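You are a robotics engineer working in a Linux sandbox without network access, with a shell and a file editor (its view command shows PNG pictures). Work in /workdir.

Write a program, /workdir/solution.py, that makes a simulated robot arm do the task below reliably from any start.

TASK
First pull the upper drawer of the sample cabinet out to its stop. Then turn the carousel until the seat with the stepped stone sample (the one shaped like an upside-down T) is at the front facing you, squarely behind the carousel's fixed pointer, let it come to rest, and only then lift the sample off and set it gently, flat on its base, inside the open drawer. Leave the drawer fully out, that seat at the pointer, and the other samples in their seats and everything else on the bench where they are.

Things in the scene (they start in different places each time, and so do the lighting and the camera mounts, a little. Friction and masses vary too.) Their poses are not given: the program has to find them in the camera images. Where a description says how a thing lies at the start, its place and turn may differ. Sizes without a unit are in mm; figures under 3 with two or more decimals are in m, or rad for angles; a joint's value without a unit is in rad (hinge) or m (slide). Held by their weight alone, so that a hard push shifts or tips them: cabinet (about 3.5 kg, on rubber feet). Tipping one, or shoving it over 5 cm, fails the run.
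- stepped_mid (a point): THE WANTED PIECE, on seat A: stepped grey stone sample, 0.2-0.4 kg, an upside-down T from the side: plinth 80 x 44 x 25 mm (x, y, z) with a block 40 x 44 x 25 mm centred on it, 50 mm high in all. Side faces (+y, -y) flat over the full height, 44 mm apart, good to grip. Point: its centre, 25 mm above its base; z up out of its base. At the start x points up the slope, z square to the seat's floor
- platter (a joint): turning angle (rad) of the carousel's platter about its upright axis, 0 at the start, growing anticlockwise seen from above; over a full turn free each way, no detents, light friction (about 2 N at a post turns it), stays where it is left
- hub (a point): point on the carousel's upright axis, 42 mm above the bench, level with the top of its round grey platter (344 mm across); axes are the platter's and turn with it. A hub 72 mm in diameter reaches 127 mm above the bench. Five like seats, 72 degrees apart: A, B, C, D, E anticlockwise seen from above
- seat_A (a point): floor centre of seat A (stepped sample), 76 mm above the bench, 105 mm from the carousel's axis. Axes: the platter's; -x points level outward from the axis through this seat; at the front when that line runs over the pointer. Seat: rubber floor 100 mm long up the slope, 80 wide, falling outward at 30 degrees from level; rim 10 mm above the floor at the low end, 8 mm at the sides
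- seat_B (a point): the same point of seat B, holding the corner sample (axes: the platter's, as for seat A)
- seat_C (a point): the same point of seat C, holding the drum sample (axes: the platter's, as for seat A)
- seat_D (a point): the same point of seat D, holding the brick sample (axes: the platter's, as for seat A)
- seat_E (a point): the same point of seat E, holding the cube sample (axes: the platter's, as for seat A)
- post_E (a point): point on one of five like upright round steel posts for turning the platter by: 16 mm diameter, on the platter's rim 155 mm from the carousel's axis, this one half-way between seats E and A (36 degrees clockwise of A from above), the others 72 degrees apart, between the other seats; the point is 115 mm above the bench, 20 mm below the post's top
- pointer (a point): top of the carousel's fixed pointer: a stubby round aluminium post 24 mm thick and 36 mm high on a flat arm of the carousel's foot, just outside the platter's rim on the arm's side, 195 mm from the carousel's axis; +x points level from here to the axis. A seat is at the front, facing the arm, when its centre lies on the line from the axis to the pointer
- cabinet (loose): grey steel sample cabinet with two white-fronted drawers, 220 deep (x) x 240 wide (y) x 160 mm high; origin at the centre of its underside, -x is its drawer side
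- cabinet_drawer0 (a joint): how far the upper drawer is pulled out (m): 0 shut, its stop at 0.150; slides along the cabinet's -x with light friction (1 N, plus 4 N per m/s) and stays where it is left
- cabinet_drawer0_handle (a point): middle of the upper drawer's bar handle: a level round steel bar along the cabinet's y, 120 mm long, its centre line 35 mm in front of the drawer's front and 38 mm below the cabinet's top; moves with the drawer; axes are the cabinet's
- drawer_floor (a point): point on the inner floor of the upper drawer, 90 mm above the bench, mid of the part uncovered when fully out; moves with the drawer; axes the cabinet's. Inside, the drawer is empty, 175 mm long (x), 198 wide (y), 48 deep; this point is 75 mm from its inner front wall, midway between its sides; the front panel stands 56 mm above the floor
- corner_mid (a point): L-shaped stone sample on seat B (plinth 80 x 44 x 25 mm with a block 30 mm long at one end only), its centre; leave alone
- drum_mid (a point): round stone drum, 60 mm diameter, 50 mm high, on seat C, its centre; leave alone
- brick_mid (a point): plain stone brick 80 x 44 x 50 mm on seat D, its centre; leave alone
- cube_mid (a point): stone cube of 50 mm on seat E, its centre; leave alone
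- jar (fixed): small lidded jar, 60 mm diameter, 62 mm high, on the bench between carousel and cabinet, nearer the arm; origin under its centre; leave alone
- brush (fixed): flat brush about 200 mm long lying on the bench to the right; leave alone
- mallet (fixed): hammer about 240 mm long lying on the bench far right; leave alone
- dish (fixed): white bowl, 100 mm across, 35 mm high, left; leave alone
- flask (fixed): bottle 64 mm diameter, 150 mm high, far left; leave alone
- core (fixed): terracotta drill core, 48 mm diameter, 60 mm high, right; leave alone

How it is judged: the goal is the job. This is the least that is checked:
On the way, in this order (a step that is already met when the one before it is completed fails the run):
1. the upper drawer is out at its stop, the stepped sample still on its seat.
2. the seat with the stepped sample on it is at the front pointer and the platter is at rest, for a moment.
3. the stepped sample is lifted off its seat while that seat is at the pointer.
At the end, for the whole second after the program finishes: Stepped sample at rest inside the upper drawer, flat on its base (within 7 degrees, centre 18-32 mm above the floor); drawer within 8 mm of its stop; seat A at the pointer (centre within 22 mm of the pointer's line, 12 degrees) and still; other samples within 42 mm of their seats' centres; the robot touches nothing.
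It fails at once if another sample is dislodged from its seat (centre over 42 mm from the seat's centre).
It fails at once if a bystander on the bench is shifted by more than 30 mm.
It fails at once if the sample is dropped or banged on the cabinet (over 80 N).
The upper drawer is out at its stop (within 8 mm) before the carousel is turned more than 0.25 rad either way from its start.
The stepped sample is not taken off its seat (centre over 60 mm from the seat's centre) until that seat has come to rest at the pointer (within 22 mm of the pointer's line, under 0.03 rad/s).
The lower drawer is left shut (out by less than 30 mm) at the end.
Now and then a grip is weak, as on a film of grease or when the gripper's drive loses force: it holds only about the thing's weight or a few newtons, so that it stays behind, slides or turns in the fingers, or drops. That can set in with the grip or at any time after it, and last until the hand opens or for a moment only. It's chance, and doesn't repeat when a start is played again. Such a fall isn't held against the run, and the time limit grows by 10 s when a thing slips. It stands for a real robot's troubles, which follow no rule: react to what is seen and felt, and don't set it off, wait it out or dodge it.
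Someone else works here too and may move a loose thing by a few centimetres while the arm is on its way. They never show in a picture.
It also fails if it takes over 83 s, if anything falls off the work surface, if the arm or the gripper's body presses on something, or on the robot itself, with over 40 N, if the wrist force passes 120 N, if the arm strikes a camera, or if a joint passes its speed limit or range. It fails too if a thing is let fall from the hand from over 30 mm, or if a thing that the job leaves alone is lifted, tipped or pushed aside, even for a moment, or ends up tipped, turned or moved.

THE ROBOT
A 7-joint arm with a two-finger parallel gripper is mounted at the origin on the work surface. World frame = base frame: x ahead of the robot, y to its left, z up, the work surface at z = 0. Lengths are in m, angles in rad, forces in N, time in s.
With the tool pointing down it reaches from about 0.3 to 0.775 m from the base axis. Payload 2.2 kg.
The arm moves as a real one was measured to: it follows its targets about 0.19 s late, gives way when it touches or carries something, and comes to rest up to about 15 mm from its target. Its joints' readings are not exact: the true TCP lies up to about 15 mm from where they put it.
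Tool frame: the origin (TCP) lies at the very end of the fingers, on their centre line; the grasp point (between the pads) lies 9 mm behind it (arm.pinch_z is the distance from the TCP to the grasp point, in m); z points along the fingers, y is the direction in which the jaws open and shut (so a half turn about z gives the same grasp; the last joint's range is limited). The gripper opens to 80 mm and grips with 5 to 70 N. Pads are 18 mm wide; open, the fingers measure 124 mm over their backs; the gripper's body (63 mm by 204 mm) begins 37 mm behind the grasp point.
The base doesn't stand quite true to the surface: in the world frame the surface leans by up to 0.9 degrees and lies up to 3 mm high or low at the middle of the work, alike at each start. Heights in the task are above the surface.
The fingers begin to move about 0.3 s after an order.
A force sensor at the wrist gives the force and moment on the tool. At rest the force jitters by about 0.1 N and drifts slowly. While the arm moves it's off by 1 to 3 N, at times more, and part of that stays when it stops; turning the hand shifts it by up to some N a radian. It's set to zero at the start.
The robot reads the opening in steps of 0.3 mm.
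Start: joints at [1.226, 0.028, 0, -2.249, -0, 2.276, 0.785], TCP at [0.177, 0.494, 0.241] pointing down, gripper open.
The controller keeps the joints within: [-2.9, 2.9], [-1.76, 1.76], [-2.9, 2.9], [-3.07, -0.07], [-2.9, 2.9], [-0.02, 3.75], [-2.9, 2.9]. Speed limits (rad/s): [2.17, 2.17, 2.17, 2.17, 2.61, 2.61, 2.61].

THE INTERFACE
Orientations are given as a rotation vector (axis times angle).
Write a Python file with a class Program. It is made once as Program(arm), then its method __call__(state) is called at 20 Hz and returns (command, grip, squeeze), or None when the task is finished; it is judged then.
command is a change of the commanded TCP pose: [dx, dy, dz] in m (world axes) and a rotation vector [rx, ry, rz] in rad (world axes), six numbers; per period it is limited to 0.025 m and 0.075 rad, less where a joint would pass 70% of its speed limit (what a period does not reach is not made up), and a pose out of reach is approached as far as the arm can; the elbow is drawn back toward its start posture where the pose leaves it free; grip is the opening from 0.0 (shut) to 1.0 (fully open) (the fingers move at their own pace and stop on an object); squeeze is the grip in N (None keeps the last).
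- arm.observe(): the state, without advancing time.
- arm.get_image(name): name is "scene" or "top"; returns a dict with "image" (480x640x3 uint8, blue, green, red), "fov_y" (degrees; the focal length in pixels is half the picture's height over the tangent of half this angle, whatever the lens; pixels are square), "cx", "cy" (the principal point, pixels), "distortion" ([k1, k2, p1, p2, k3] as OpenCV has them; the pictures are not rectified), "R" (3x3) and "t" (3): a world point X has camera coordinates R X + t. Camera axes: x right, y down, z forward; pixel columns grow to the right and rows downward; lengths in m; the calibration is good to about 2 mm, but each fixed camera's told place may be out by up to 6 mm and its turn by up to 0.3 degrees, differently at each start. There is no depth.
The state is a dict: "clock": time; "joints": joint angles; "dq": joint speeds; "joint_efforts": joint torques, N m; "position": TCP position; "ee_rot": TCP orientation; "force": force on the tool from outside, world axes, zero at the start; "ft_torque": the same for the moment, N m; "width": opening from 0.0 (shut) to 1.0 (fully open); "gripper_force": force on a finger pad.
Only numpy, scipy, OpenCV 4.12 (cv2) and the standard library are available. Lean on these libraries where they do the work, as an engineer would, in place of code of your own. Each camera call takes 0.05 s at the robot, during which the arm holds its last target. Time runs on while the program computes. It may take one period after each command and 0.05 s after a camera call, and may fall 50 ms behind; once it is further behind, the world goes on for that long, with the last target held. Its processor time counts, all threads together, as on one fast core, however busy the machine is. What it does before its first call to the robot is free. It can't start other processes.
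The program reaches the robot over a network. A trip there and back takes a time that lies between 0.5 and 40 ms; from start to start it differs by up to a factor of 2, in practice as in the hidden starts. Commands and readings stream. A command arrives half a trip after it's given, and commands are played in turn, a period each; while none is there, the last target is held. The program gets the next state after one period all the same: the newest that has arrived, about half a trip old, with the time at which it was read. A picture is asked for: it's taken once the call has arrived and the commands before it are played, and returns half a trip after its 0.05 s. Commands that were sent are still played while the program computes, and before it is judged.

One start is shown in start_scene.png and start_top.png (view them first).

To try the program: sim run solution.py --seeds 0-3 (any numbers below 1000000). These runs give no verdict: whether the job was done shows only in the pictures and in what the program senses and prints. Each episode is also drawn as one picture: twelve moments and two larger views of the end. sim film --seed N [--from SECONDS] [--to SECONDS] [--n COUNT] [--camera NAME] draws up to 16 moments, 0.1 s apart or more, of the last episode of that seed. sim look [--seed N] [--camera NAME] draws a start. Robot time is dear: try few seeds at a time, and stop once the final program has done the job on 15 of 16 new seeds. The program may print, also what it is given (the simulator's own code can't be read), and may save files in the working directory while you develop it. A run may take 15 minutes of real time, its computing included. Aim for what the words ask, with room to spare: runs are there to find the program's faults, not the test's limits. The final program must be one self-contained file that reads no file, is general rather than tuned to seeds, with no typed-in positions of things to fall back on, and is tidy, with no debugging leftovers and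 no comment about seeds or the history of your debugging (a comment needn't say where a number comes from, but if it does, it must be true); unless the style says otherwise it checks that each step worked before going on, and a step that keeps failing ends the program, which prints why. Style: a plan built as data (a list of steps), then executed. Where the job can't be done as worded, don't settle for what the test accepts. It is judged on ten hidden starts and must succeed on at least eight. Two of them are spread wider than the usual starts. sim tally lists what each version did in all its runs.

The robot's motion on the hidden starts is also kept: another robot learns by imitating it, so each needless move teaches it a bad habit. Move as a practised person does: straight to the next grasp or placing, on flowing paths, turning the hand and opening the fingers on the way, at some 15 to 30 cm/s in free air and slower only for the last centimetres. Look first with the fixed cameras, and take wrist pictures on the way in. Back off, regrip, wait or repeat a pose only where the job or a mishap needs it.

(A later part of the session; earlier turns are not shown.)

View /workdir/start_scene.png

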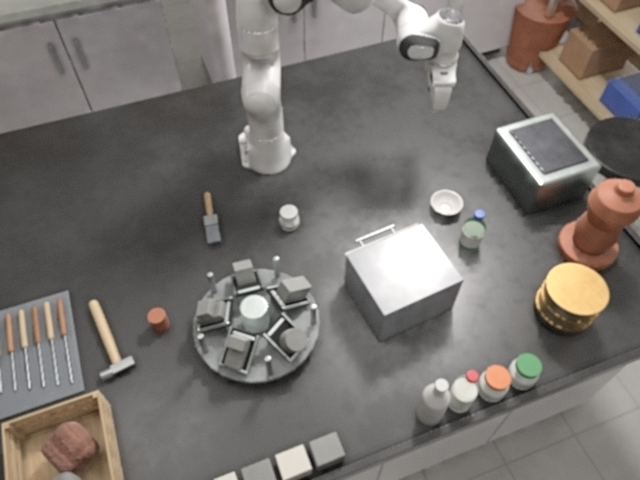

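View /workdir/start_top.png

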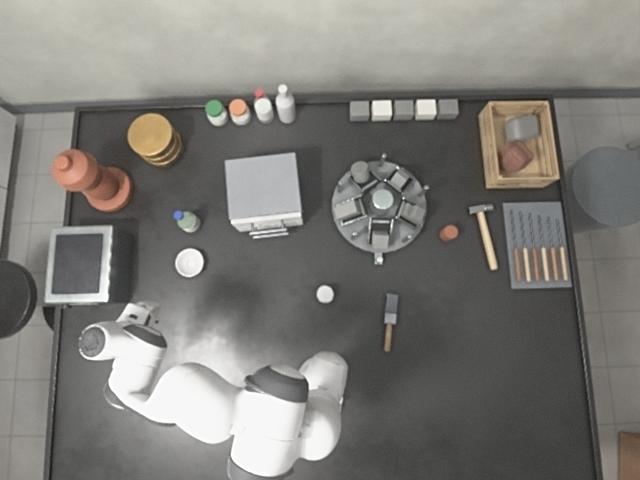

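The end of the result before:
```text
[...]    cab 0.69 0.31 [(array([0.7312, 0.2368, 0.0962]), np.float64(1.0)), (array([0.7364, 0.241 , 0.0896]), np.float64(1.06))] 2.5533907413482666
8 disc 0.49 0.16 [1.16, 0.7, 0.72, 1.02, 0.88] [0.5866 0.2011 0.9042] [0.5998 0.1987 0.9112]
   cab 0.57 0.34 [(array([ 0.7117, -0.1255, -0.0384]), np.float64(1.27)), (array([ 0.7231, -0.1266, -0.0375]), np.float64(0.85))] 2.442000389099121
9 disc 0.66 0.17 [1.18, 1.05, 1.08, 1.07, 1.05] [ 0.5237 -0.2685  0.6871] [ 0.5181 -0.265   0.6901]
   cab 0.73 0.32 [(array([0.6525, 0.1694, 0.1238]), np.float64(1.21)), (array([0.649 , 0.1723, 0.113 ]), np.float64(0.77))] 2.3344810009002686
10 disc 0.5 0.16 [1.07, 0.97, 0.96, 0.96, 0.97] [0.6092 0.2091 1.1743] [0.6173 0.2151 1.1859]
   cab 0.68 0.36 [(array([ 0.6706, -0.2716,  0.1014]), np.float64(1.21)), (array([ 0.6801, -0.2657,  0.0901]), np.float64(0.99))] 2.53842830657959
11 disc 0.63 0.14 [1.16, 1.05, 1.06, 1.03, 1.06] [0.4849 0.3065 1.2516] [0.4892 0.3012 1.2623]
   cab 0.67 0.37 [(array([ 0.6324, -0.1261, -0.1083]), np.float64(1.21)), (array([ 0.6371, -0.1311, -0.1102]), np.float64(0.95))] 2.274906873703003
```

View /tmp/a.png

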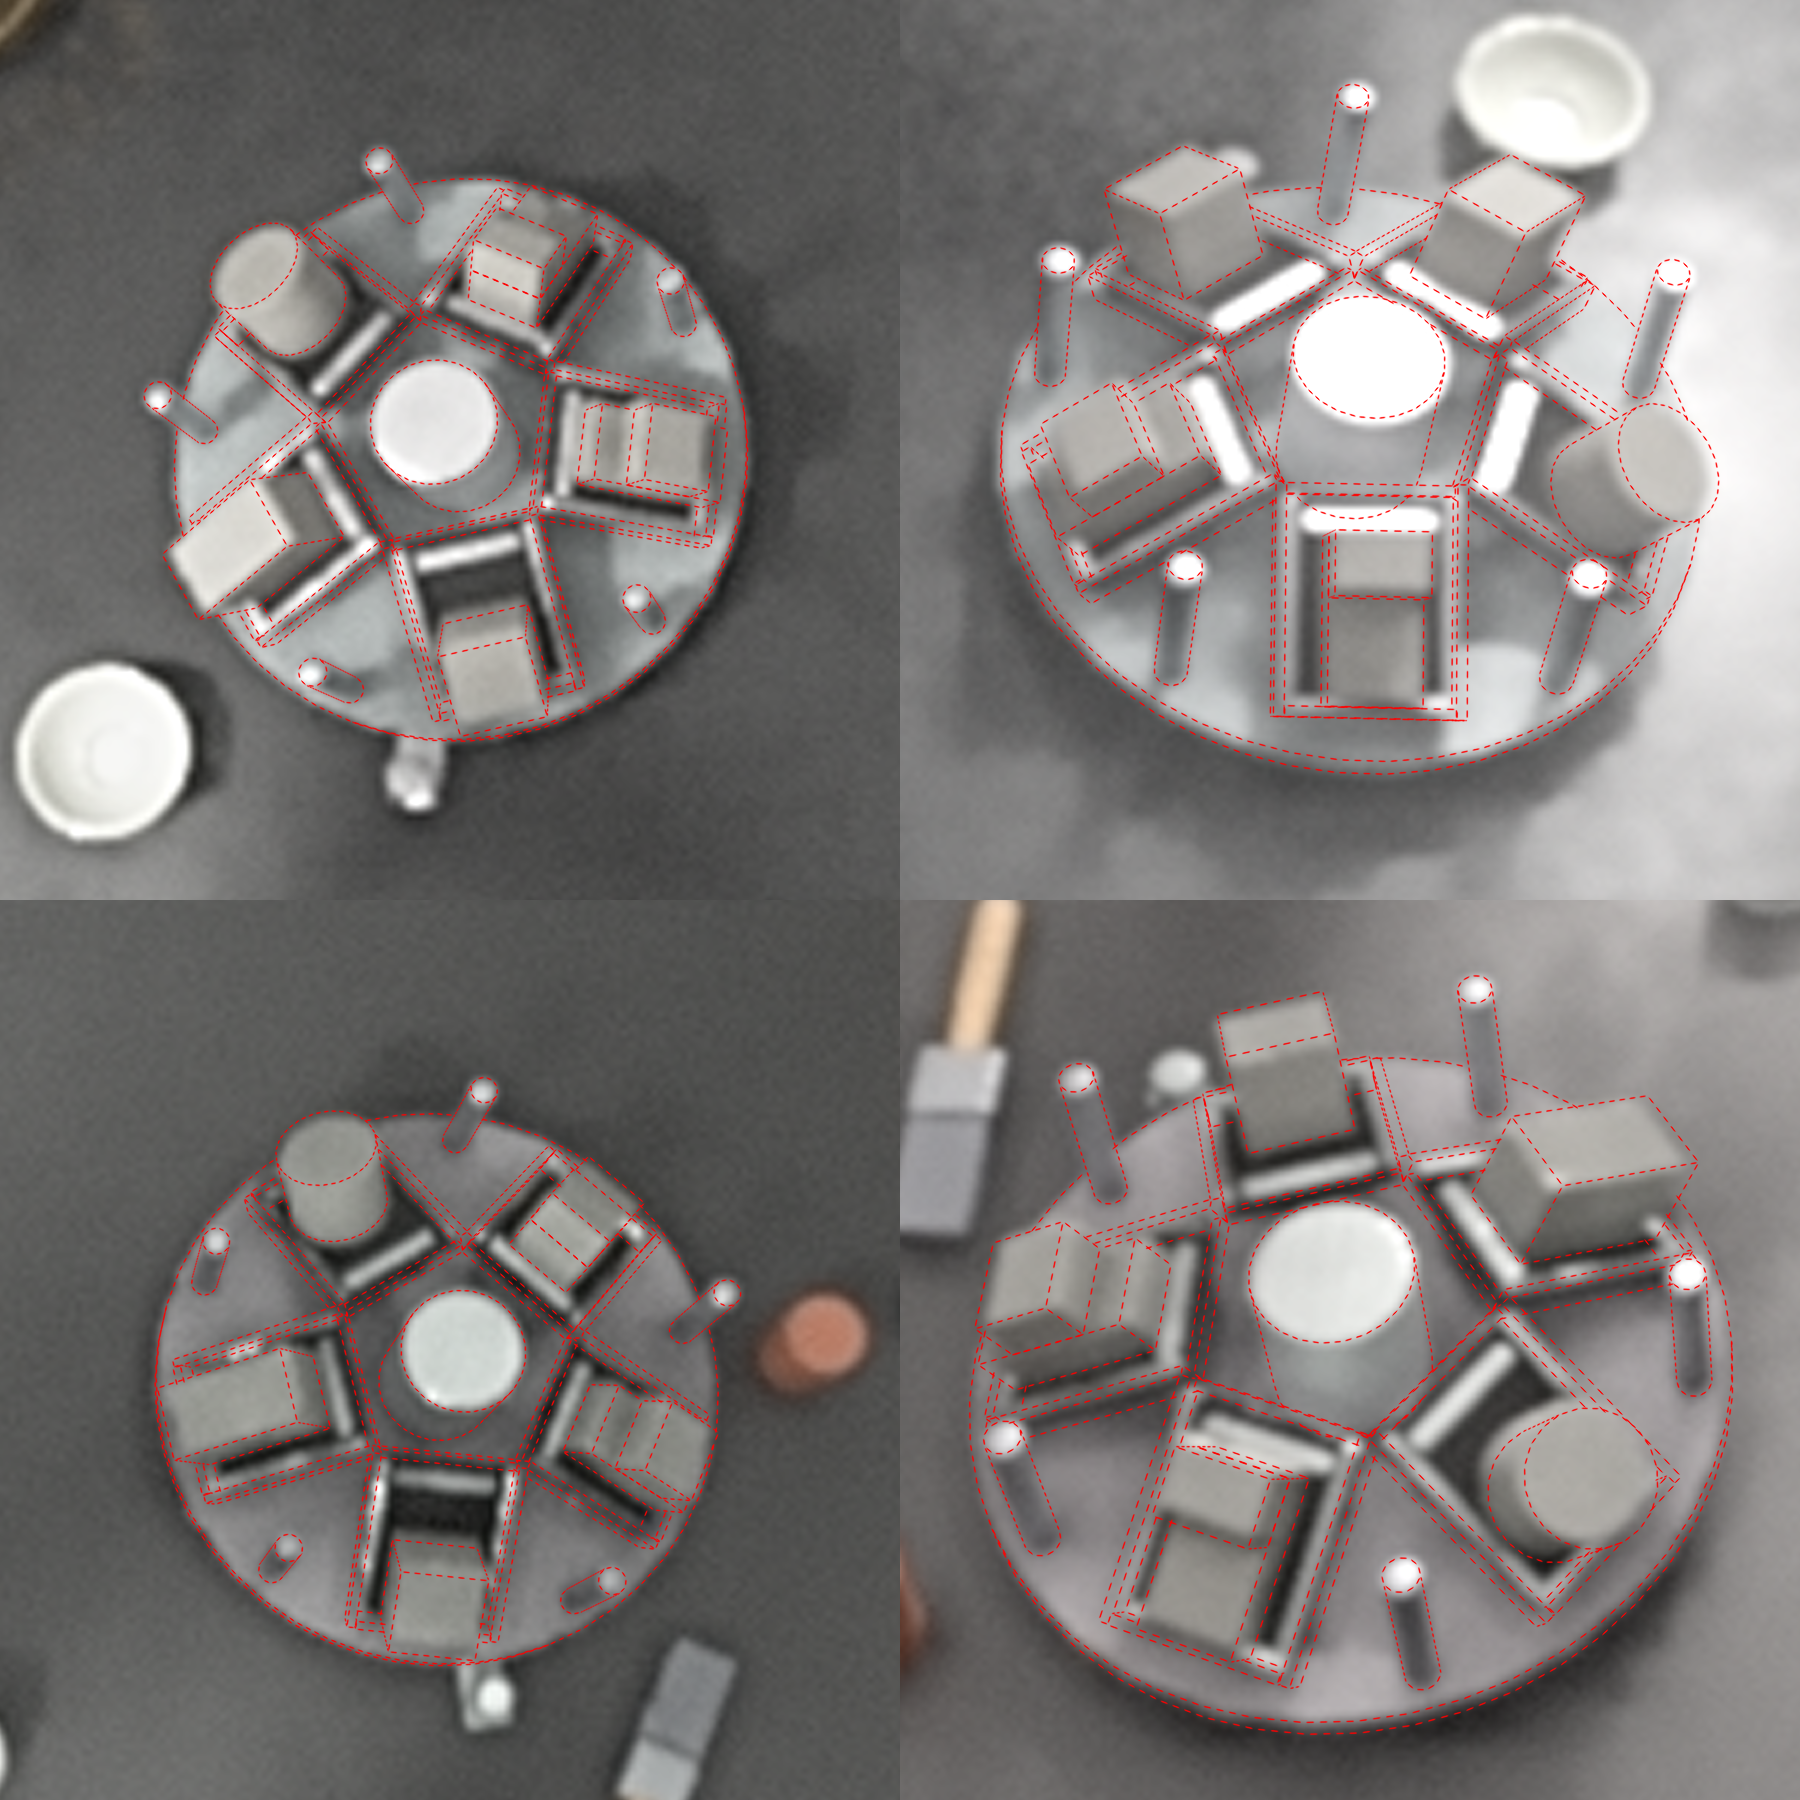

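```bash
cd /workdir; cat > dev/exp1.py <<'E'
import pickle, numpy as np
from scipy.spatial.transform import Rotation as Ro
def ori(yaw,tilt=0,az=0): return Ro.from_euler('z',az,True)*Ro.from_euler('y',-tilt,True)*Ro.from_euler('z',yaw,True)*Ro.from_euler('x',180,True)
P=[((.5,.25,.25),ori(90,45),.6),((.62,.22,.25),ori(90,45),.6),((.42,.2,.24),ori(90,45),.6),((.40,-.2,.24),ori(90,45),.6),((.6,-.22,.25),ori(90,45),.6),
((.42,-.2,.22),ori(90,30),1),((.4,-.15,.22),ori(120),1),((.4,-.15,.22),ori(75),1),((.4,-.15,.22),ori(35),.6),((.4,-.15,.22),ori(0),1),((.4,-.15,.22),ori(-40),.6),
((.4,-.15,.22),ori(0,30),1),((.5,-.1,.25),ori(0,60),1),((.45,.22,.22),ori(0,30),1),((.45,.22,.22),ori(30),.6),((.55,.22,.24),ori(0),1)]
class Program:
    def __init__(s, arm):
        s.arm=arm; s.g=s.run(); s.log=[]; s.shots=[]
    def __call__(s, st):
        s.st=st; return next(s.g,None)
    def snap(s): s.shots.append(dict(state=s.st,**{n:s.arm.get_image(n) for n in('top','scene')}))
    def run(s):
        p=s.st['position'].copy(); R=Ro.from_rotvec(s.st['ee_rot']); s.snap()
        for q,Q,g in P:
            d=np.array(q)-p; r=(Q*R.inv()).as_rotvec()
            n=int(20*max(np.linalg.norm(d)/.2,np.linalg.norm(r)/.7,.6))
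            u=np.linspace(0,1,n+1); u=3*u**2-2*u**3
            for k in np.r_[np.diff(u),np.zeros(16)]:
                s.log.append((s.st,p.copy(),R.as_rotvec()))
                p=p+k*d; R=Ro.from_rotvec(k*r)*R
                yield np.r_[k*d,k*r],g,20
            s.snap()
            print(q,((s.st['position']-p)*1e3).round(1),np.degrees((Ro.from_rotvec(s.st['ee_rot'])*R.inv()).as_rotvec()).round(1),s.st['joints'].round(2),s.st['force'].round(1))
        fn='/workdir/data/e1_%d.pkl'%(int(abs(s.shots[0]['top']['t'][0])*1e5)); print(fn)
        pickle.dump((s.log,s.shots),open(fn,'wb'))
E
sim run dev/exp1.py --seeds 2-3
```

View /tmp/b.png

```text
seed 2: ran (33.79 s)
  peaks (forces smoothed over 0.04 s; joint_speed as a share of its limit): {'wrist_N': 1.77, 'joint_speed': 0.71}
  printed:
    (0.5, 0.25, 0.25) [-2.3 -3.9  1.5] [-1.   0.  -0.5] [ 0.62 -0.03 -0.19 -2.42 -1.53  2.82  1.05] [ 0.1 -0.   0.1]
    (0.62, 0.22, 0.25) [-1.7 -5.1  0. ] [-0.6 -0.4 -0.9] [ 0.46  0.24 -0.2  -2.12 -1.43  2.97  0.87] [ 0.  -0.1  0.2]
    (0.42, 0.2, 0.24) [ 3.2  3.  -2.2] [0.2 1.  0.7] [ 0.5  -0.23 -0.12 -2.67 -1.7   2.86  1.18] [0.  0.1 0.3]
    (0.4, -0.2, 0.24) [ 4.9 -0.2  1.3] [-0.6 -0.  -0.3] [ 0.69 -0.47 -1.53 -2.57 -2.11  3.31  0.41] [-0.1 -0.2 -0. ]
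    (0.6, -0.22, 0.25) [-3.9  2.8  3.2] [-0.4 -0.4 -0.2] [ 1.46 -0.72 -1.92 -2.18 -1.48  3.   -0.15] [-0.2  0.   0.2]
    (0.42, -0.2, 0.22) [3.3 0.2 2. ] [ 0.4 -0.1 -0.1] [ 0.69 -0.57 -1.39 -2.7  -0.96  2.9  -0.66] [-0.1 -0.1  0.2]
    (0.4, -0.15, 0.22) [-1.8  1.9  1.1] [-0.1 -0.2 -0.2] [ 0.51 -0.34 -0.88 -2.59 -0.36  2.34 -1.39] [-0.1  0.2 -0.1]
    (0.4, -0.15, 0.22) [-2.6 -0.4  2.3] [-0.4  0.6  0.7] [ 0.01 -0.24 -0.37 -2.59 -0.14  2.35 -0.79] [ 0.2 -0.3 -0.5]
    (0.4, -0.15, 0.22) [-2.9 -1.1  2.3] [-0.4  0.7  1.1] [-0.21 -0.22 -0.15 -2.59 -0.06  2.36 -0.16] [-0.2  0.1  0. ]
    (0.4, -0.15, 0.22) [-3.1 -1.3  2.2] [-0.3  0.8  1.3] [-0.32 -0.22 -0.04 -2.59 -0.03  2.36  0.42] [-0.4 -0.4 -0.3]
    (0.4, -0.15, 0.22) [-3.2 -1.2  1.9] [-0.3  0.8  1.3] [-0.39 -0.22  0.03 -2.59 -0.01  2.36  1.1 ] [-0.4 -0.5 -0.1]
    (0.4, -0.15, 0.22) [ 3.3 -3.4 -2.9] [-0.3  1.4 -0. ] [ 0.09 -0.34 -0.47 -2.89  0.32  3.05  0.09] [-0.2 -0.5  0.1]
    (0.5, -0.1, 0.25) [-38.8 -20.9 -11.7] [-1.3 12.4  0.4] [ 0.99 -0.44 -1.24 -2.88  0.33  3.57  0.01] [-0.5 -0.4 -0.1]
    (0.45, 0.22, 0.22) [  -4.6 -171.6   16.7] [-0.4 -4.3  0.4] [-0.31 -0.31  0.64 -2.84  0.83  3.17  0.3 ] [-0.  -0.3  0.2]
    (0.45, 0.22, 0.22) [ -10.3 -172.2   17.6] [ 2.  -4.5  0.1] [-0.27 -0.26  0.37 -2.58  0.18  2.42  0.23] [-0.3 -0.3  0.1]
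    (0.55, 0.22, 0.24) [ -10.6 -171.1   16.3] [ 0.7 -4.7  0.7] [-0.16  0.01  0.25 -2.25  0.    2.34  0.86] [-0.3 -0.2 -0.2]
    /workdir/data/e1_2119.pkl
seed 3: ran (33.91 s)
  peaks (forces smoothed over 0.04 s; joint_speed as a share of its limit): {'wrist_N': 1.77, 'joint_speed': 0.71}; upsets: ['cabinet was moved 25 mm at 2.3 s']
  printed:
    (0.5, 0.25, 0.25) [-2.3 -3.9  1.5] [-1.   0.  -0.5] [ 0.62 -0.03 -0.19 -2.42 -1.53  2.82  1.05] [-0.2 -0.3 -0.3]
    (0.62, 0.22, 0.25) [-1.7 -5.1  0. ] [-0.6 -0.4 -0.9] [ 0.46  0.24 -0.2  -2.12 -1.43  2.97  0.87] [-0.2 -0.1 -0. ]
    (0.42, 0.2, 0.24) [ 3.2  3.  -2.2] [0.2 1.  0.7] [ 0.5  -0.23 -0.12 -2.67 -1.7   2.86  1.18] [-0.2  0.1 -0.4]
    (0.4, -0.2, 0.24) [ 4.9 -0.2  1.3] [-0.6 -0.  -0.3] [ 0.69 -0.47 -1.53 -2.57 -2.11  3.31  0.41] [-0.4  0.1  0. ]
    (0.6, -0.22, 0.25) [-3.9  2.8  3.2] [-0.4 -0.4 -0.2] [ 1.46 -0.72 -1.92 -2.18 -1.48  3.   -0.15] [-0.2 -0.3 -0.1]
    (0.42, -0.2, 0.22) [3.3 0.2 2. ] [ 0.4 -0.1 -0.1] [ 0.69 -0.57 -1.39 -2.7  -0.96  2.9  -0.66] [-0.4  0.3 -0.4]
    (0.4, -0.15, 0.22) [-1.8  1.9  1.1] [-0.1 -0.2 -0.2] [ 0.51 -0.34 -0.88 -2.59 -0.36  2.34 -1.39] [-0.6 -0.5 -0.4]
    (0.4, -0.15, 0.22) [-2.6 -0.4  2.3] [-0.4  0.6  0.7] [ 0.01 -0.24 -0.37 -2.59 -0.14  2.35 -0.79] [-0.1  0.2 -0.2]
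    (0.4, -0.15, 0.22) [-2.9 -1.1  2.3] [-0.4  0.7  1.1] [-0.21 -0.22 -0.15 -2.59 -0.06  2.36 -0.16] [ 0.2 -0.2 -0.3]
    (0.4, -0.15, 0.22) [-3.1 -1.3  2.2] [-0.3  0.8  1.3] [-0.32 -0.22 -0.04 -2.59 -0.03  2.36  0.42] [-0.4 -0.4 -0.3]
    (0.4, -0.15, 0.22) [-3.2 -1.2  1.9] [-0.3  0.8  1.3] [-0.39 -0.22  0.03 -2.59 -0.01  2.36  1.1 ] [-0.  -0.6 -0.3]
    (0.4, -0.15, 0.22) [ 3.3 -3.4 -2.9] [-0.3  1.4 -0. ] [ 0.09 -0.34 -0.47 -2.89  0.32  3.05  0.09] [ 0.  -0.3 -0.1]
    (0.5, -0.1, 0.25) [-38.8 -20.8 -11.7] [-1.3 12.4  0.5] [ 0.99 -0.44 -1.24 -2.88  0.33  3.57  0.01] [ 0.  -0.3 -0.3]
    (0.45, 0.22, 0.22) [  -4.6 -171.6   16.7] [-0.4 -4.3  0.4] [-0.31 -0.31  0.64 -2.84  0.83  3.17  0.3 ] [ 0.3 -0.3 -0.4]
    (0.45, 0.22, 0.22) [ -10.3 -172.2   17.6] [ 2.  -4.5  0.1] [-0.27 -0.26  0.37 -2.58  0.18  2.42  0.23] [ 0.1 -0.1 -0. ]
    (0.55, 0.22, 0.24) [ -10.6 -171.1   16.3] [ 0.7 -4.7  0.7] [-0.16  0.01  0.25 -2.25  0.    2.34  0.86] [ 0.1 -0.4 -0.5]
    /workdir/data/e1_121.pkl
seed 2 drawn, picture: /workdir/pics/film_14_2.png
seed 3 drawn, picture: /workdir/pics/film_14_3.png
2 run
```

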